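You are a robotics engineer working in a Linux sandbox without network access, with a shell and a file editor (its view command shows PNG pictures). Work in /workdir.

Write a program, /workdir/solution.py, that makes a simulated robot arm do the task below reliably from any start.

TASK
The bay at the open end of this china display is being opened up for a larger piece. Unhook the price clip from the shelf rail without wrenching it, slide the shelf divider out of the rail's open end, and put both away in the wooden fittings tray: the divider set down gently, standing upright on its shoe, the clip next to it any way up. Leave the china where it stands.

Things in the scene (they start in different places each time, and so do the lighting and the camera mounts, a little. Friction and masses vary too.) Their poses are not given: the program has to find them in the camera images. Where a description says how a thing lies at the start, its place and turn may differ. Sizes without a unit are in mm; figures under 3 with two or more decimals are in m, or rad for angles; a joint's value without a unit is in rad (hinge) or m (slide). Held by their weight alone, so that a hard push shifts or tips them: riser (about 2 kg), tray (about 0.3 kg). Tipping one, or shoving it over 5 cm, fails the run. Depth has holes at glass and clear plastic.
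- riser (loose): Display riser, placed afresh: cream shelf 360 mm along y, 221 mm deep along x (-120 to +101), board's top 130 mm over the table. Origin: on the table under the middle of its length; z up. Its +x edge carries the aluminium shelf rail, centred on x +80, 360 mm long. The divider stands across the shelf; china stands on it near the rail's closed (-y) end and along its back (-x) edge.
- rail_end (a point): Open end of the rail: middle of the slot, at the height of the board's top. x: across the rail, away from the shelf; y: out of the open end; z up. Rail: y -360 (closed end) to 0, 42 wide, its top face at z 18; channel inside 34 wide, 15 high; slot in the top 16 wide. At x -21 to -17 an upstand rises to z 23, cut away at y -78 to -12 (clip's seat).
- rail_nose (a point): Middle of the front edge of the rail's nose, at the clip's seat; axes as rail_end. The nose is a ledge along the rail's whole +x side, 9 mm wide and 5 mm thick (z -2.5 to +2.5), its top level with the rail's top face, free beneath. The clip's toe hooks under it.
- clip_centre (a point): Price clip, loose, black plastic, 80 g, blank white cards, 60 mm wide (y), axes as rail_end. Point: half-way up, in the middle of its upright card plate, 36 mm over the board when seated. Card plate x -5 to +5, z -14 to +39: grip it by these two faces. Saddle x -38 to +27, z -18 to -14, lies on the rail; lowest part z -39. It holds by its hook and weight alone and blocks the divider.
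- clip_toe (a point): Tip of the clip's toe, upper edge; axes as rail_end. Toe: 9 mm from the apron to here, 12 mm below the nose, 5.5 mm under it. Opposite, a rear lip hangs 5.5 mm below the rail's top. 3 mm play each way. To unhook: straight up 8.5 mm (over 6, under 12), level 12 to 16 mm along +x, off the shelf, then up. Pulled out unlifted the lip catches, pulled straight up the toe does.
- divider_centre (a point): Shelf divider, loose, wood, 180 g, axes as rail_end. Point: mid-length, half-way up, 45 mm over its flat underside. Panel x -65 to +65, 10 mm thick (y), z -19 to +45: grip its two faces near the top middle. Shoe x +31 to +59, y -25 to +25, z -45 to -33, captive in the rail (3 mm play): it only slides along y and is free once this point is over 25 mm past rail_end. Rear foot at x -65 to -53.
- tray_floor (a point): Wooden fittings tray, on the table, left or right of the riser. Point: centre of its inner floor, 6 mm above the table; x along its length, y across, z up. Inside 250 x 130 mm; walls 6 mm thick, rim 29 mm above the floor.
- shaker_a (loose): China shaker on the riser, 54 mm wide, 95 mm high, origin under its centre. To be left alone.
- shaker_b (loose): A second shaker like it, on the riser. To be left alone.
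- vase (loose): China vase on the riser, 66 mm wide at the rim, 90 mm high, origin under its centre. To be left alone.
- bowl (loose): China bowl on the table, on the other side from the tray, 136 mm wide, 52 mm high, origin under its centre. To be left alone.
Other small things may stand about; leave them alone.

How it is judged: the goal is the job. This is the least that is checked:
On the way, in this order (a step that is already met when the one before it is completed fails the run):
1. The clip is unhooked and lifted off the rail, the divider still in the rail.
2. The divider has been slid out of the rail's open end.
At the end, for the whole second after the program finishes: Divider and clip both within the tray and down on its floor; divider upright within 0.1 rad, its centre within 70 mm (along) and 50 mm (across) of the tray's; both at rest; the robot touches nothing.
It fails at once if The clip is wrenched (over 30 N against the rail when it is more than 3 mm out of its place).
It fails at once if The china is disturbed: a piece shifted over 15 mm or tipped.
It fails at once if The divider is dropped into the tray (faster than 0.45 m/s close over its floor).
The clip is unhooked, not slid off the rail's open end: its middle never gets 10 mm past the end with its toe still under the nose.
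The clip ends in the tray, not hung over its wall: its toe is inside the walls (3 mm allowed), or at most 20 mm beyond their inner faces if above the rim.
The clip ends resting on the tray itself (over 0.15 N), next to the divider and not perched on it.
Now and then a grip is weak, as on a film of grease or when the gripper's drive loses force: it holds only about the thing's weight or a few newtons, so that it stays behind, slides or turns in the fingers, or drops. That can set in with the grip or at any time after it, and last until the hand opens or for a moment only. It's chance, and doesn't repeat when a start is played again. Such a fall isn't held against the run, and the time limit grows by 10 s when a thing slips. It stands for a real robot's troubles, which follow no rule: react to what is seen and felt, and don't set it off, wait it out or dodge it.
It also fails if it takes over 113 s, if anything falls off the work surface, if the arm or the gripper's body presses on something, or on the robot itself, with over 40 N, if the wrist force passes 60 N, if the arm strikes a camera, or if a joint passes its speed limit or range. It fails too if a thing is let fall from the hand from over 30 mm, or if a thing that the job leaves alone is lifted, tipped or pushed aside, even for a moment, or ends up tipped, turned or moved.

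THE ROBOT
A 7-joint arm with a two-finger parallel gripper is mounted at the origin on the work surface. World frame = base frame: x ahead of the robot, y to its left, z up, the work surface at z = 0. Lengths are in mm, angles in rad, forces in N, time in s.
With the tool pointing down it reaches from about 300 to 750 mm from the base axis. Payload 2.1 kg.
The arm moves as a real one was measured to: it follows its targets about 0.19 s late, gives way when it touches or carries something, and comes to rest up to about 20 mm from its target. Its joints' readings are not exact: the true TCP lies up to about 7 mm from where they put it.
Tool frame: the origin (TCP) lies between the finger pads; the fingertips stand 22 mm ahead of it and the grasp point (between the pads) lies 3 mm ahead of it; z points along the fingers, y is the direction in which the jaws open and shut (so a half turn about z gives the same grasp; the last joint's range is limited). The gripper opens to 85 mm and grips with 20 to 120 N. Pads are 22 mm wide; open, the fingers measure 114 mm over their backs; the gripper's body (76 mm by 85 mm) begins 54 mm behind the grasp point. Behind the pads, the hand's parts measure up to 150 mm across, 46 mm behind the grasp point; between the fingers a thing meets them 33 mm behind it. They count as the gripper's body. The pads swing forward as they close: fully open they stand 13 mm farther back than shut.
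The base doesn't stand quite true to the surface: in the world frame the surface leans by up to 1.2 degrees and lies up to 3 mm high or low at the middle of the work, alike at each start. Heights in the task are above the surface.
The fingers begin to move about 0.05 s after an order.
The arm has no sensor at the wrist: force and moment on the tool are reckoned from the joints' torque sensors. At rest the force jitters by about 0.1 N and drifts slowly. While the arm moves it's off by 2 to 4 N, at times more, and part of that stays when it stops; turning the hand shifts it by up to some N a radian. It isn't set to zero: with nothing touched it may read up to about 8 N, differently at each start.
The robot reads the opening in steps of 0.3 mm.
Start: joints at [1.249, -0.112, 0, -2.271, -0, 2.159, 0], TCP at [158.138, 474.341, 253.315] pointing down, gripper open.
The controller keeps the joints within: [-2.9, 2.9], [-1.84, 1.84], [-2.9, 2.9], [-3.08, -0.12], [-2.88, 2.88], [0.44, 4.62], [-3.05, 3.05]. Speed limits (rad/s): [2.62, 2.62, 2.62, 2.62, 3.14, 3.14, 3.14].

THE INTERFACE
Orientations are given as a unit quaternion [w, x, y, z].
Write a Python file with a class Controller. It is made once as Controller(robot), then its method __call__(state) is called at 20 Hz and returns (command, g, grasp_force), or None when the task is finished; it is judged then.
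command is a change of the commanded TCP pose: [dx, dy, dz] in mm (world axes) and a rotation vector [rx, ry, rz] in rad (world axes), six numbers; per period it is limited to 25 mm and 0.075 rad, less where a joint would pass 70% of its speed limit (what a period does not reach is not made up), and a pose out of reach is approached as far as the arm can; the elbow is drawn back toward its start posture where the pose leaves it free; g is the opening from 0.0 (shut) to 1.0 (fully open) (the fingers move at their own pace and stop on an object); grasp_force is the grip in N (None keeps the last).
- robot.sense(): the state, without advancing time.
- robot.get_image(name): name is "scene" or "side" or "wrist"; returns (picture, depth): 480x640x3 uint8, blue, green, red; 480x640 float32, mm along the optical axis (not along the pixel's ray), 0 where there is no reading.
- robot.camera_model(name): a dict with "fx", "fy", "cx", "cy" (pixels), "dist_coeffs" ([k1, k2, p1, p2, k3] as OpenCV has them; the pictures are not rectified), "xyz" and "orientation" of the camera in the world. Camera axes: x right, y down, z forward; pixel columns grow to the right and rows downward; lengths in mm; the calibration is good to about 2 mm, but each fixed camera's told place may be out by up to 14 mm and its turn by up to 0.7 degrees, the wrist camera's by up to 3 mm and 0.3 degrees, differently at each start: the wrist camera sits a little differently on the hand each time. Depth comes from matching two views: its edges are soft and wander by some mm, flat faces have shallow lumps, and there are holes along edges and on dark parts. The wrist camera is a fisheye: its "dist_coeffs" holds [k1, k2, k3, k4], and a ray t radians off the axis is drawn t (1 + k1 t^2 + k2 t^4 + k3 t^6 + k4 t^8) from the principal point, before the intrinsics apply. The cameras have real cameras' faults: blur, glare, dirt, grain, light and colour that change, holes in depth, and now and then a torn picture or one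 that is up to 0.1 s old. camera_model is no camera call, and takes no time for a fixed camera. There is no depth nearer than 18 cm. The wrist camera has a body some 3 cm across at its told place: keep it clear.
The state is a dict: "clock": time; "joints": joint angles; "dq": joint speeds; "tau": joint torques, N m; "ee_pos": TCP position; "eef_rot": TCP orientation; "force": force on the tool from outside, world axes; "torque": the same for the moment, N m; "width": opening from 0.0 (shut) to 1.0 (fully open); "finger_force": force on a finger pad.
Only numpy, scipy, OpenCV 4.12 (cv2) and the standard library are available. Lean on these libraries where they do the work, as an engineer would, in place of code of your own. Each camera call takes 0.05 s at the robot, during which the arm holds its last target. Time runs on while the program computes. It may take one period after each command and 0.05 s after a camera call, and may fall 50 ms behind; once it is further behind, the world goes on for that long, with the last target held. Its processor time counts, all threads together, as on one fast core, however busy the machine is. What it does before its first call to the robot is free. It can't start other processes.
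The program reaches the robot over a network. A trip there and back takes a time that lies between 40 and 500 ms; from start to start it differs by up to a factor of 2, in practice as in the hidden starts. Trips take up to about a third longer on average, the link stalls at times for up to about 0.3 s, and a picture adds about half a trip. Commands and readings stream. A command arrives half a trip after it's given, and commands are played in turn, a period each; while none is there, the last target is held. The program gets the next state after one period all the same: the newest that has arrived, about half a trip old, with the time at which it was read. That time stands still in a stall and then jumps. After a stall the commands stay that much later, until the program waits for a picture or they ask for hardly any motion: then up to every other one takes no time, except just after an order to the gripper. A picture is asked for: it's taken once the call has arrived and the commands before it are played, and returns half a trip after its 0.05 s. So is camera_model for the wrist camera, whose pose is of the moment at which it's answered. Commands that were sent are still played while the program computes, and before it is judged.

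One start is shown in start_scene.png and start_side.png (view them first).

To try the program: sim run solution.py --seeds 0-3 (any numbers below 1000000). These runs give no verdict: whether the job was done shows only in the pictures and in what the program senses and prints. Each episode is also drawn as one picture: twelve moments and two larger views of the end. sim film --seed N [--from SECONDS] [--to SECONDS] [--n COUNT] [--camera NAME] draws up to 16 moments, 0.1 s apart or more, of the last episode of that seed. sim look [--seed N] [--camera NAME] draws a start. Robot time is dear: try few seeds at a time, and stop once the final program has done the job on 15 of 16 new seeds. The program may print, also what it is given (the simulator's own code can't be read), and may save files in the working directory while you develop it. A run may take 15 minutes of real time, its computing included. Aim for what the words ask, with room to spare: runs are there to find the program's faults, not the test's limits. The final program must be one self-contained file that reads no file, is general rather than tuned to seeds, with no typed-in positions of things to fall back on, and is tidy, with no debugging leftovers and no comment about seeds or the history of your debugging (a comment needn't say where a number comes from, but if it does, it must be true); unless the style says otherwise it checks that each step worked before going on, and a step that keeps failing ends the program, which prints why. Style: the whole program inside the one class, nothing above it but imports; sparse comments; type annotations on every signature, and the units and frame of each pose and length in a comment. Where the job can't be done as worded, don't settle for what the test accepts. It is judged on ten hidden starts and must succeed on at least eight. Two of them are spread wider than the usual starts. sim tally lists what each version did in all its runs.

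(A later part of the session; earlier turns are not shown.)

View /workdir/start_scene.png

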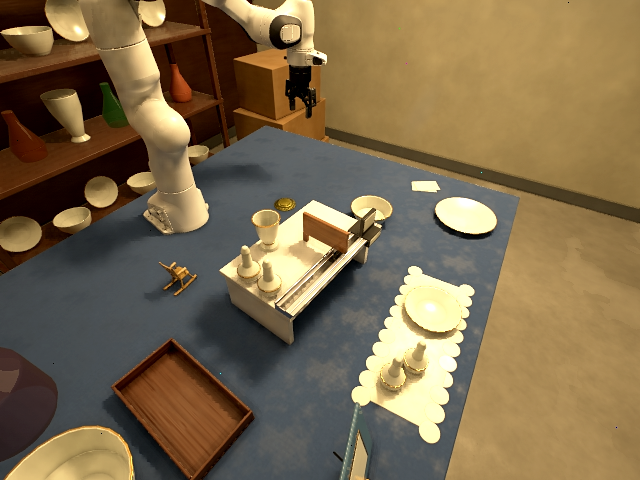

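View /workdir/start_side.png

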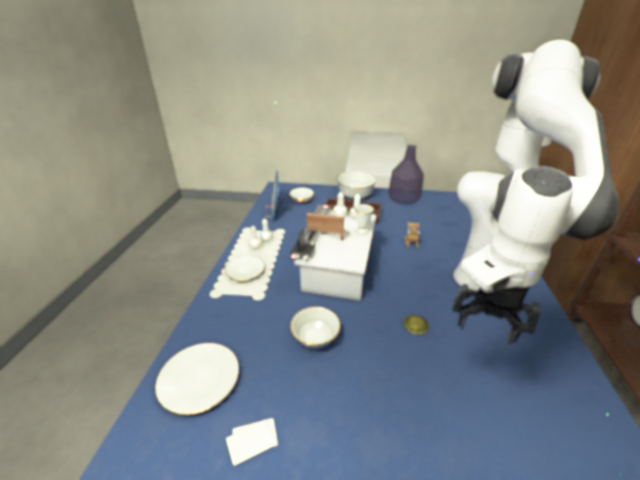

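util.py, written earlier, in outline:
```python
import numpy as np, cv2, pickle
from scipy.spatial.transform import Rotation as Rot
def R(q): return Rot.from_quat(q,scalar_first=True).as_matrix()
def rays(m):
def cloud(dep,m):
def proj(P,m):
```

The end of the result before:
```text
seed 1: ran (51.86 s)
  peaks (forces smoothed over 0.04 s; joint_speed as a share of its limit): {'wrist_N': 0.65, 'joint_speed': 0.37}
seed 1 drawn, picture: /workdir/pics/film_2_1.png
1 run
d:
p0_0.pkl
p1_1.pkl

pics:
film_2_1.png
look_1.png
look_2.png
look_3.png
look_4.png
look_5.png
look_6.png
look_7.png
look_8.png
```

```bash
cd /workdir; cat >> util.py <<'E'
def plot(t,panels,fn='m.png',W=1700,H=240):
    out=[]
    for name,Y in panels:
        Y=np.asarray(Y).reshape(len(t),-1);im=np.full((H,W,3),255,np.uint8);lo,hi=Y.min(),Y.max();hi+=1e-6
        X=(60+(t-t[0])/(t[-1]-t[0])*(W-70)).astype(int)
        stp=max(1,int((t[-1]-t[0])/25))
        for k in range(int(t[0])+1,int(t[-1])+1,stp):
            x=int(60+(k-t[0])/(t[-1]-t[0])*(W-70));cv2.line(im,(x,0),(x,H),(225,)*3);cv2.putText(im,str(k),(x,H-3),0,.4,(0,0,0))
        for v in np.linspace(lo,hi,6):
            y=int(H-15-(v-lo)/(hi-lo)*(H-30));cv2.line(im,(60,y),(W,y),(225,)*3);cv2.putText(im,'%.3g'%v,(0,y+4),0,.4,(0,0,0))
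        if lo<0<hi: y=int(H-15+lo/(hi-lo)*(H-30));cv2.line(im,(60,y),(W,y),(120,)*3)
        for k in range(Y.shape[1]):
            cv2.polylines(im,[np.c_[X,H-15-(Y[:,k]-lo)/(hi-lo)*(H-30)].astype(np.int32)],False,[(0,0,255),(0,160,0),(255,0,0),(0,170,220),(200,0,200),(200,200,0),(0,0,0)][k%7])
        cv2.putText(im,name,(70,14),0,.5,(0,0,0));out.append(im)
    cv2.imwrite(fn,np.vstack(out))
E
cat > a1.py <<'E'
from util import *
D=pickle.load(open('d/p1_1.pkl','rb'));L=D['log']
t=np.array([l[0]['clock'] for l in L]);p=np.array([l[0]['ee_pos'] for l in L]);c=np.array([l[1] for l in L]);F=np.array([l[0]['force'] for l in L])
er=np.array([Rot.from_matrix(R(l[0]['eef_rot'])@R(l[2]).T).as_rotvec() for l in L])
k=(t>8)&(t<28)
plot(t,[('err',np.clip(p-c,-25,25)),('rot',np.clip(er,-.06,.06)),('F',F),('w',[[l[0]['width'],l[3]] for l in L])])
plot(t[k],[(n,np.c_[p[k,i],c[k,i]]) for i,n in enumerate('xyz')],'m2.png')
I=[w[0][0] for w in D['w']]
Z=[cv2.applyColorMap(np.clip(w[0][1]/2,0,255).astype(np.uint8),cv2.COLORMAP_TURBO) for w in D['w']]
cv2.imwrite('m3.png',np.vstack([np.hstack(I[:3]),np.hstack(Z[:3]),np.hstack(I[3:6]),np.hstack(Z[3:6])]))
for (im,m,s) in D['w']:
    Rt=R(s['eef_rot']);print(s['ee_pos'],Rt.T@(m['xyz']-s['ee_pos']),Rot.from_matrix(Rt.T@R(m['orientation'])).as_rotvec())
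print(np.diff(t)[:60])
E
python3 a1.py
```

View /workdir/m.png

View /workdir/m2.png

View /workdir/m3.png

```text
[577.60807056 149.81288805 315.83422518] [ -72.88854152   -8.64933826 -121.8554545 ] [-0.22894708  0.22937714 -1.5586924 ]
[577.66836254 150.72006402 258.48411413] [ -72.89220048   -8.64996113 -121.85368445] [-0.22894157  0.22937971 -1.55867854]
[566.77354528 104.23952494 294.69282821] [ -72.88702839   -8.65071948 -121.8542289 ] [-0.22893955  0.22938879 -1.55869246]
[541.94033079 -16.06623737 276.08126759] [ -72.88792312   -8.65097029 -121.85447728] [-0.22894383  0.22938647 -1.5586917 ]
[561.54503701 102.92987664 291.54600536] [ -72.89021395   -8.64985501 -121.85257341] [-0.22893995  0.22938081 -1.55869659]
[ 557.71115837 -325.9210953   296.07967072] [ -72.88886658   -8.64655666 -121.85331348] [-0.22894508  0.22938003 -1.55868804]
[ 558.68349489 -324.88391983  178.64224149] [ -72.88719401   -8.65002539 -121.85666425] [-0.2289464   0.22938318 -1.55869399]
[0.0667 0.     0.05   0.0917 0.05   0.0666 0.0167 0.0417 0.0916 0.05
 0.0334 0.05   0.0666 0.0417 0.0583 0.0084 0.0666 0.0584 0.05   0.0333
 0.0833 0.0417 0.05   0.0333 0.05   0.05   0.0667 0.0583 0.05   0.0417
 0.0167 0.05   0.0333 0.1    0.05   0.0583 0.0334 0.05   0.0666 0.05
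 0.05   0.05   0.05   0.0417 0.05   0.05   0.0333 0.05   0.0667 0.05
 0.0583 0.05   0.05   0.0334 0.0666 0.05   0.0334 0.05   0.05   0.05  ]
```

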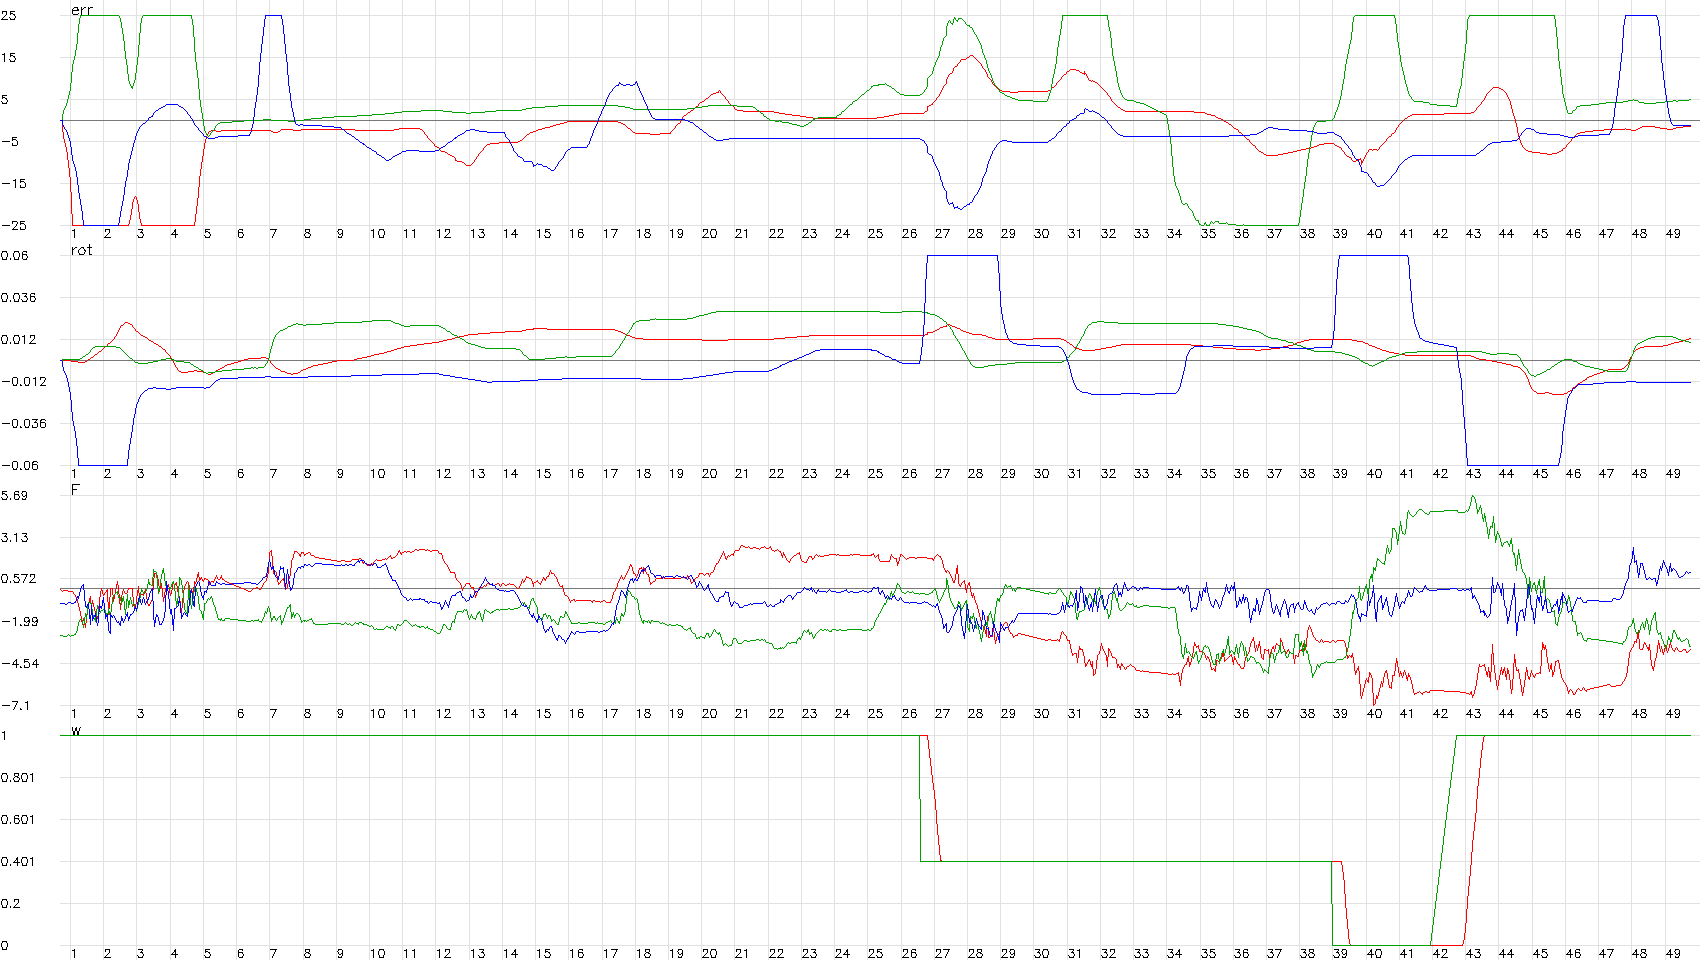

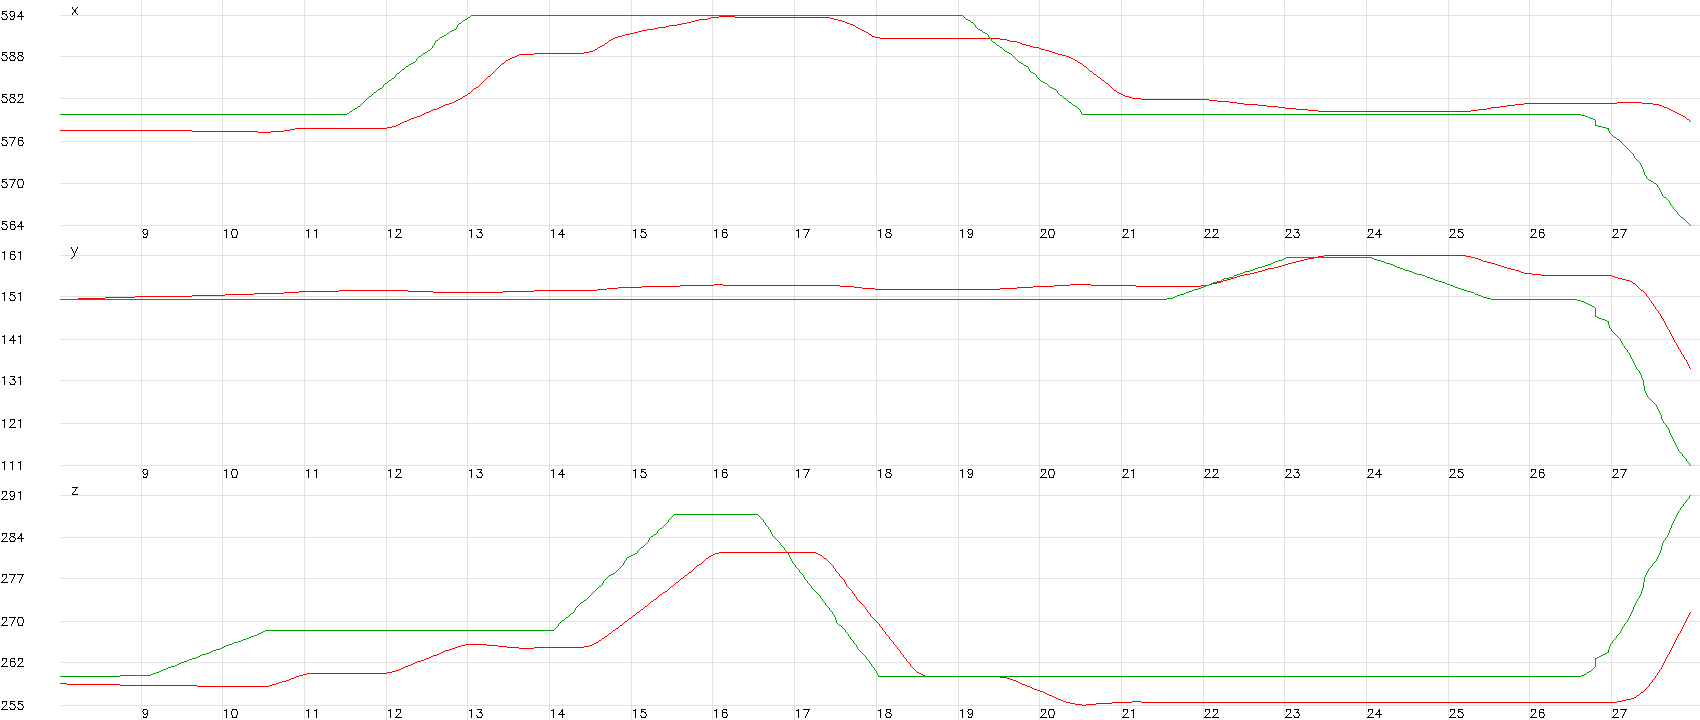

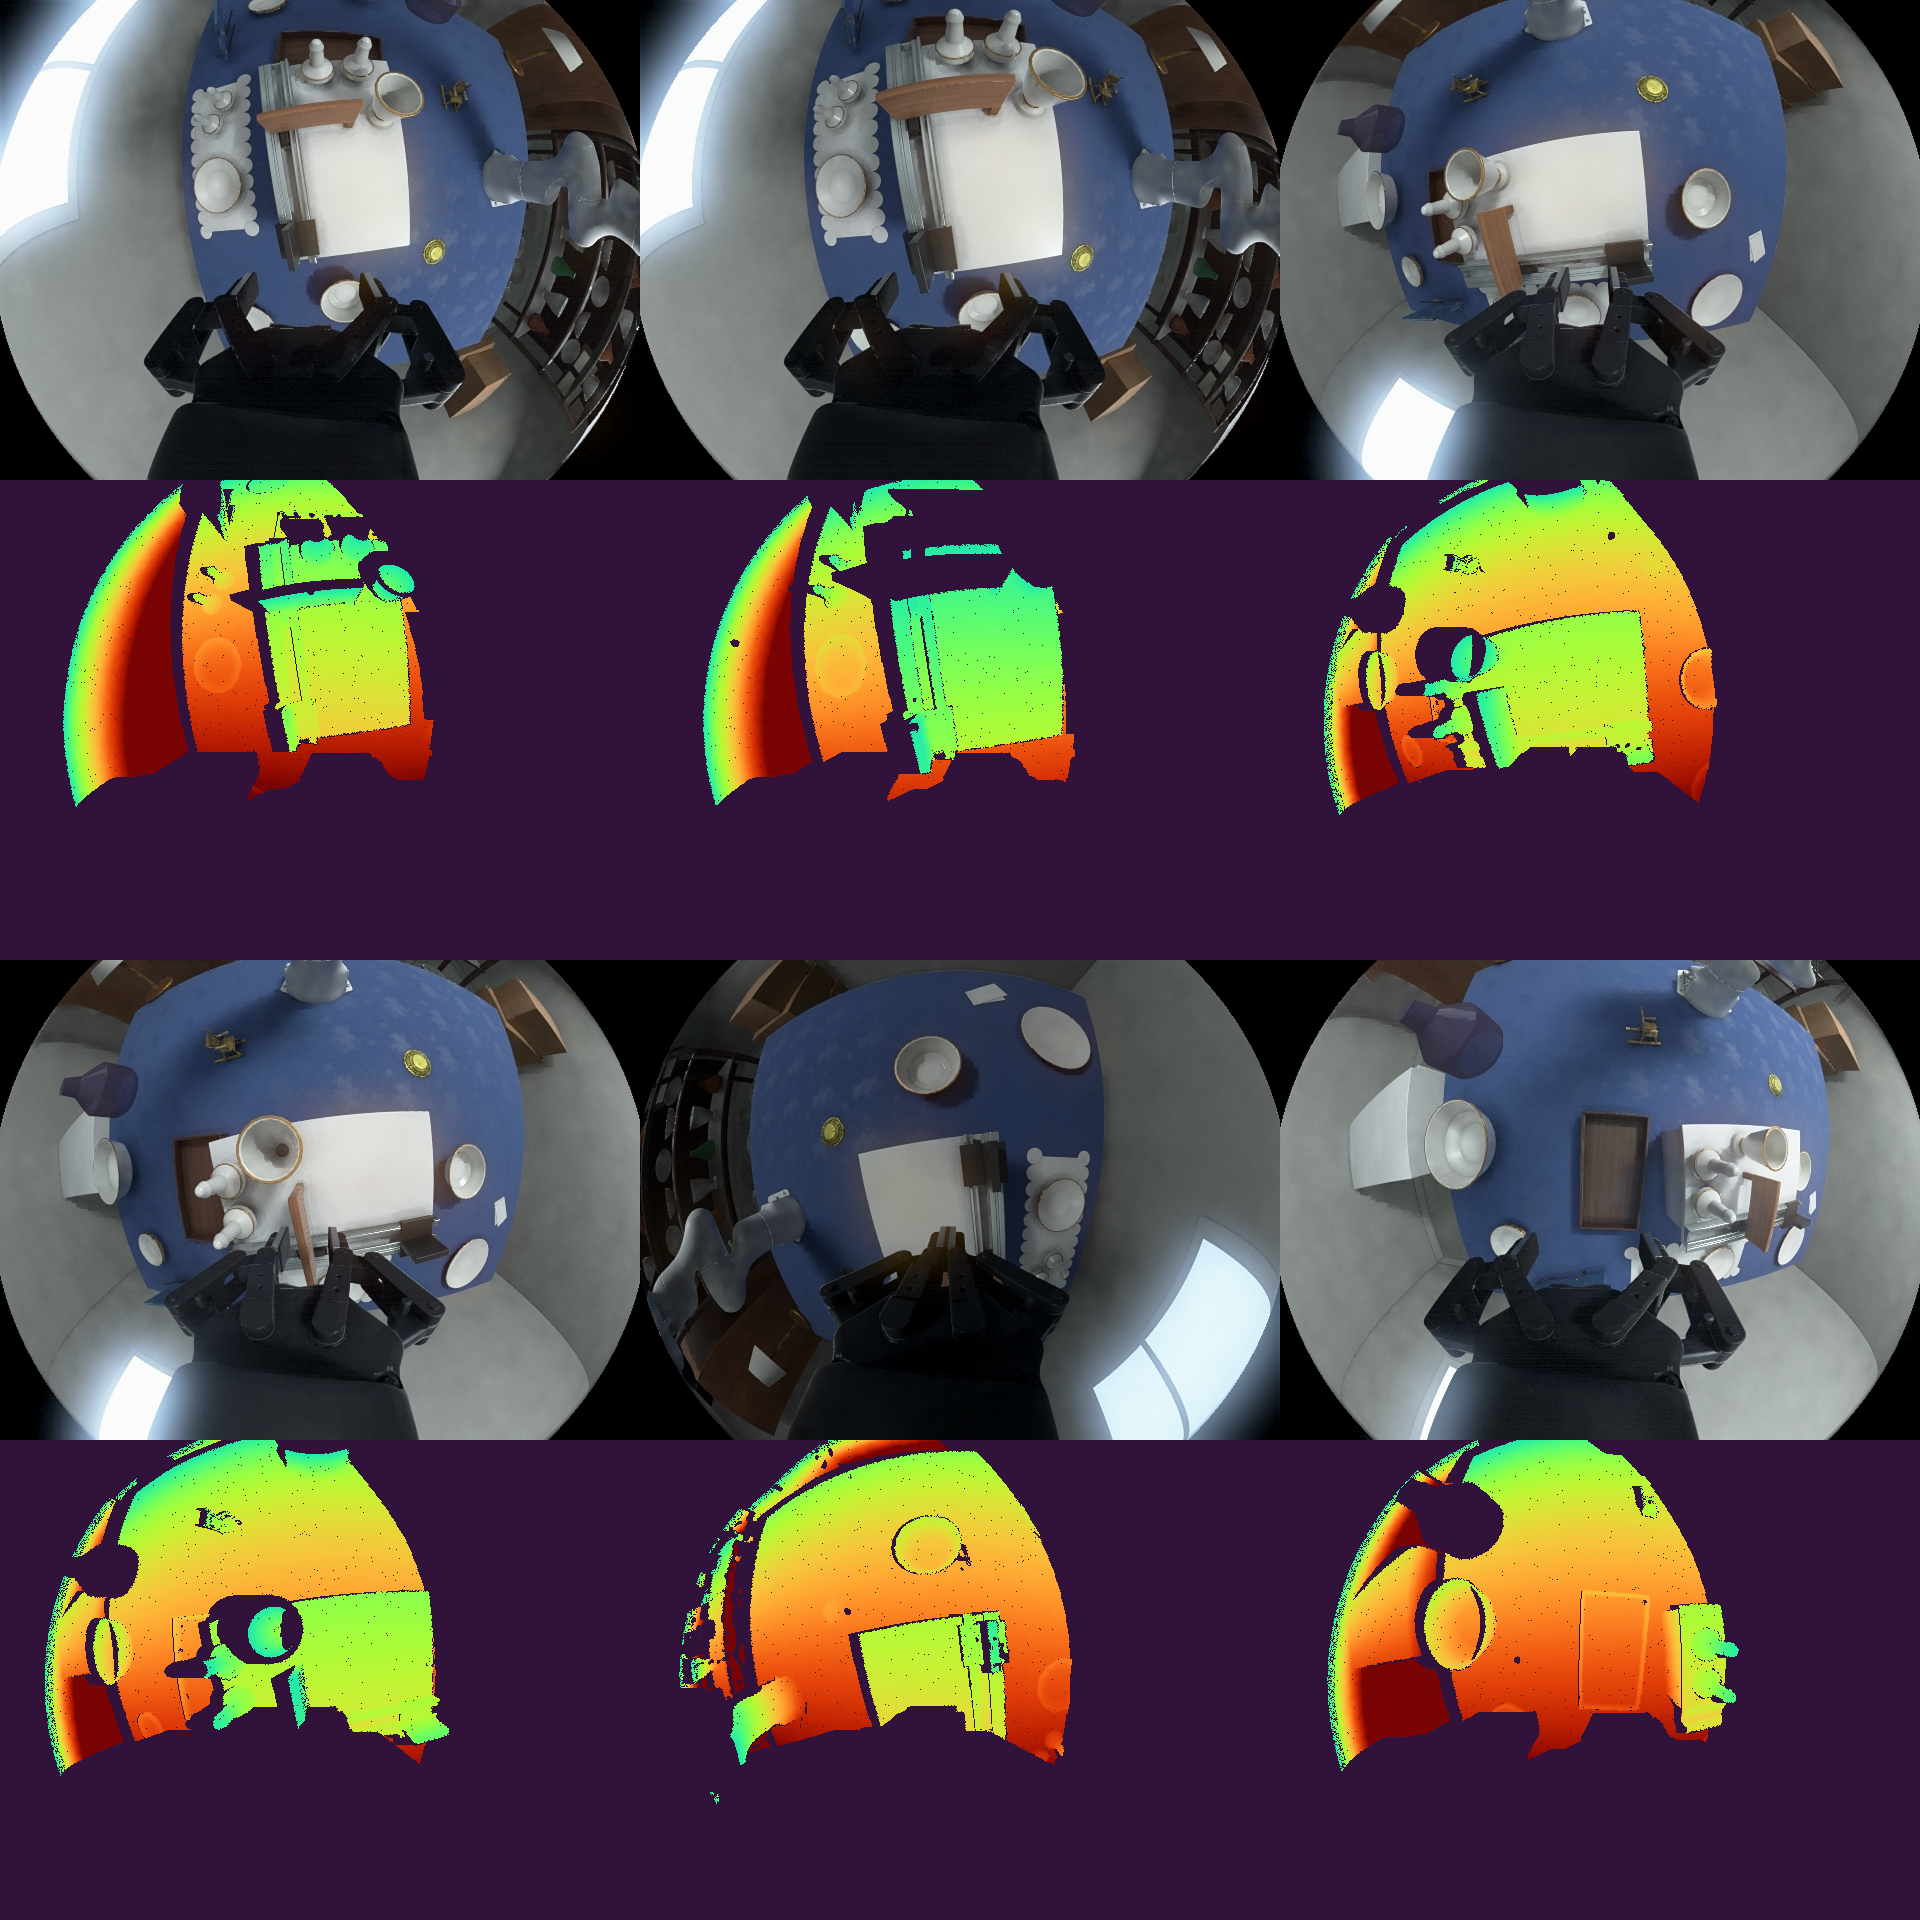

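```bash
cd /workdir; cat >> util.py <<'E'
DH=[(0,333,0),(0,0,-np.pi/2),(0,316,np.pi/2),(82.5,0,np.pi/2),(-82.5,384,-np.pi/2),(0,0,np.pi/2),(88,0,np.pi/2)]
def fk(q):
    T=np.eye(4);O=[];Z=[]
    for (a,d,al),t in zip(DH,q):
        ca,sa,c,s=np.cos(al),np.sin(al),np.cos(t),np.sin(t)
        T=T@np.array([[c,-s,0,a],[s*ca,c*ca,-sa,-d*sa],[s*sa,c*sa,ca,d*ca],[0,0,0,1]]);O.append(T[:3,3]);Z.append(T[:3,2])
    return T,np.array(O),np.array(Z)
def jac(q,p):
    T,O,Z=fk(q);return np.vstack([np.cross(Z,p-O).T,Z.T])
E
cat > a2.py <<'E'
from util import *
np.set_printoptions(precision=4,suppress=True,linewidth=150)
D=pickle.load(open('d/p1_1.pkl','rb'));L=D['log']
for l in L[::200]:
    s=l[0];T=fk(s['joints'])[0];print(T[:3,:3].T@(s['ee_pos']-T[:3,3]),Rot.from_matrix(T[:3,:3].T@R(s['eef_rot'])).as_rotvec(),s['joints'])
t=np.array([l[0]['clock'] for l in L]);q=np.array([l[0]['joints'] for l in L])
E=[];lag=5
for i,l in enumerate(L):
    s=l[0];c=L[max(0,i-lag)];e=np.r_[c[1]-s['ee_pos'],Rot.from_matrix(R(c[2])@R(s['eef_rot']).T).as_rotvec()]
    J=jac(s['joints'],s['ee_pos']);W=np.diag([1e-3]*3+[1]*3);E.append(np.linalg.pinv(W@J)@W@e)
E=np.array(E);k=(t>5.5)&(t<26.5)
plot(t[k],[('j%d'%(i+1),np.c_[q[k,i]-q[k,i][0],E[k,i]]) for i in range(7)],H=190)
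for (im,m,s) in D['w']:
    P=cloud(im[1],m);ok=im[1]>0;out=[]
    for z0 in (0,130):
        k=ok&(abs(P[...,2]-z0)<25)&(P[...,0]>300)&(P[...,0]<700)&(abs(P[...,1])<450);p=P[k];A=np.c_[p[:,0]-500,p[:,1],np.ones(len(p))];w=np.ones(len(p),bool)
        if len(p)<100: continue
        for th in (10,6,4,3,2,2):
            c=np.linalg.lstsq(A[w],p[w,2],rcond=None)[0];w=abs(A@c-p[:,2])<th
        out+=[c,np.std((A@c-p[:,2])[w]).round(2),w.mean().round(2)]
    print(out)
cv2.imwrite('m2.png',np.vstack([top(*D['w'][i][0],D['w'][i][1],1.2)[:450] for i in (0,2,4)]))
cv2.imwrite('m3.png',np.hstack([cv2.resize(D['w'][i][0][0][30:330,220:440],None,fx=3,fy=3,interpolation=cv2.INTER_CUBIC) for i in (0,1,4)]))
E
python3 a2.py
```

View /workdir/m.png

View /workdir/m2.png

View /workdir/m3.png

```text
[ -0.   -0.  258.4] [0. 0. 0.] [ 1.249  -0.108  -0.     -2.2744  0.      2.1588  0.    ]
[  0.   -0.  258.4] [0. 0. 0.] [ 0.3013  0.1769 -0.0519 -1.8871  0.0269  2.047  -1.3253]
[  0.    0.  258.4] [0. 0. 0.] [ 0.266   0.1984 -0.0157 -1.8694  0.0241  2.044  -1.3253]
[  0.   -0.  258.4] [ 0. -0.  0.] [ 0.0738  0.0029 -0.1054 -2.0701  0.0097  2.0519 -0.0169]
[ -0.   -0.  258.4] [ 0. -0.  0.] [ 0.0822  0.0503 -0.1225 -1.966   0.0051  2.0121  1.1017]
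[array([ 0.0013, -0.0058,  6.3829]), np.float64(0.97), np.float64(0.81), array([  0.0019,  -0.0055, 135.7956]), np.float64(0.81), np.float64(0.8)]
[array([ 0.0004, -0.007 ,  6.364 ]), np.float64(0.92), np.float64(0.9), array([  0.0013,  -0.0062, 135.6051]), np.float64(0.74), np.float64(0.84)]
[array([ 0.0007, -0.0099,  6.4875]), np.float64(0.94), np.float64(0.84), array([  0.0013,  -0.0098, 135.9611]), np.float64(0.78), np.float64(0.89)]
[array([ 0.0149, -0.0116,  8.0097]), np.float64(0.98), np.float64(0.78), array([ -0.0016,  -0.0124, 134.8684]), np.float64(0.75), np.float64(0.89)]
[array([-0.0011, -0.0099,  6.6152]), np.float64(0.92), np.float64(0.83), array([ -0.0006,  -0.0103, 136.151 ]), np.float64(0.75), np.float64(0.84)]
[array([ 0.0017, -0.0132,  3.3566]), np.float64(1.01), np.float64(0.53), array([ -0.0044,  -0.0094, 131.881 ]), np.float64(0.84), np.float64(0.61)]
[array([ 0.0087, -0.0103,  4.8058]), np.float64(1.08), np.float64(0.48), array([  0.0251,   0.1138, 147.8994]), np.float64(1.06), np.float64(0.43)]
```

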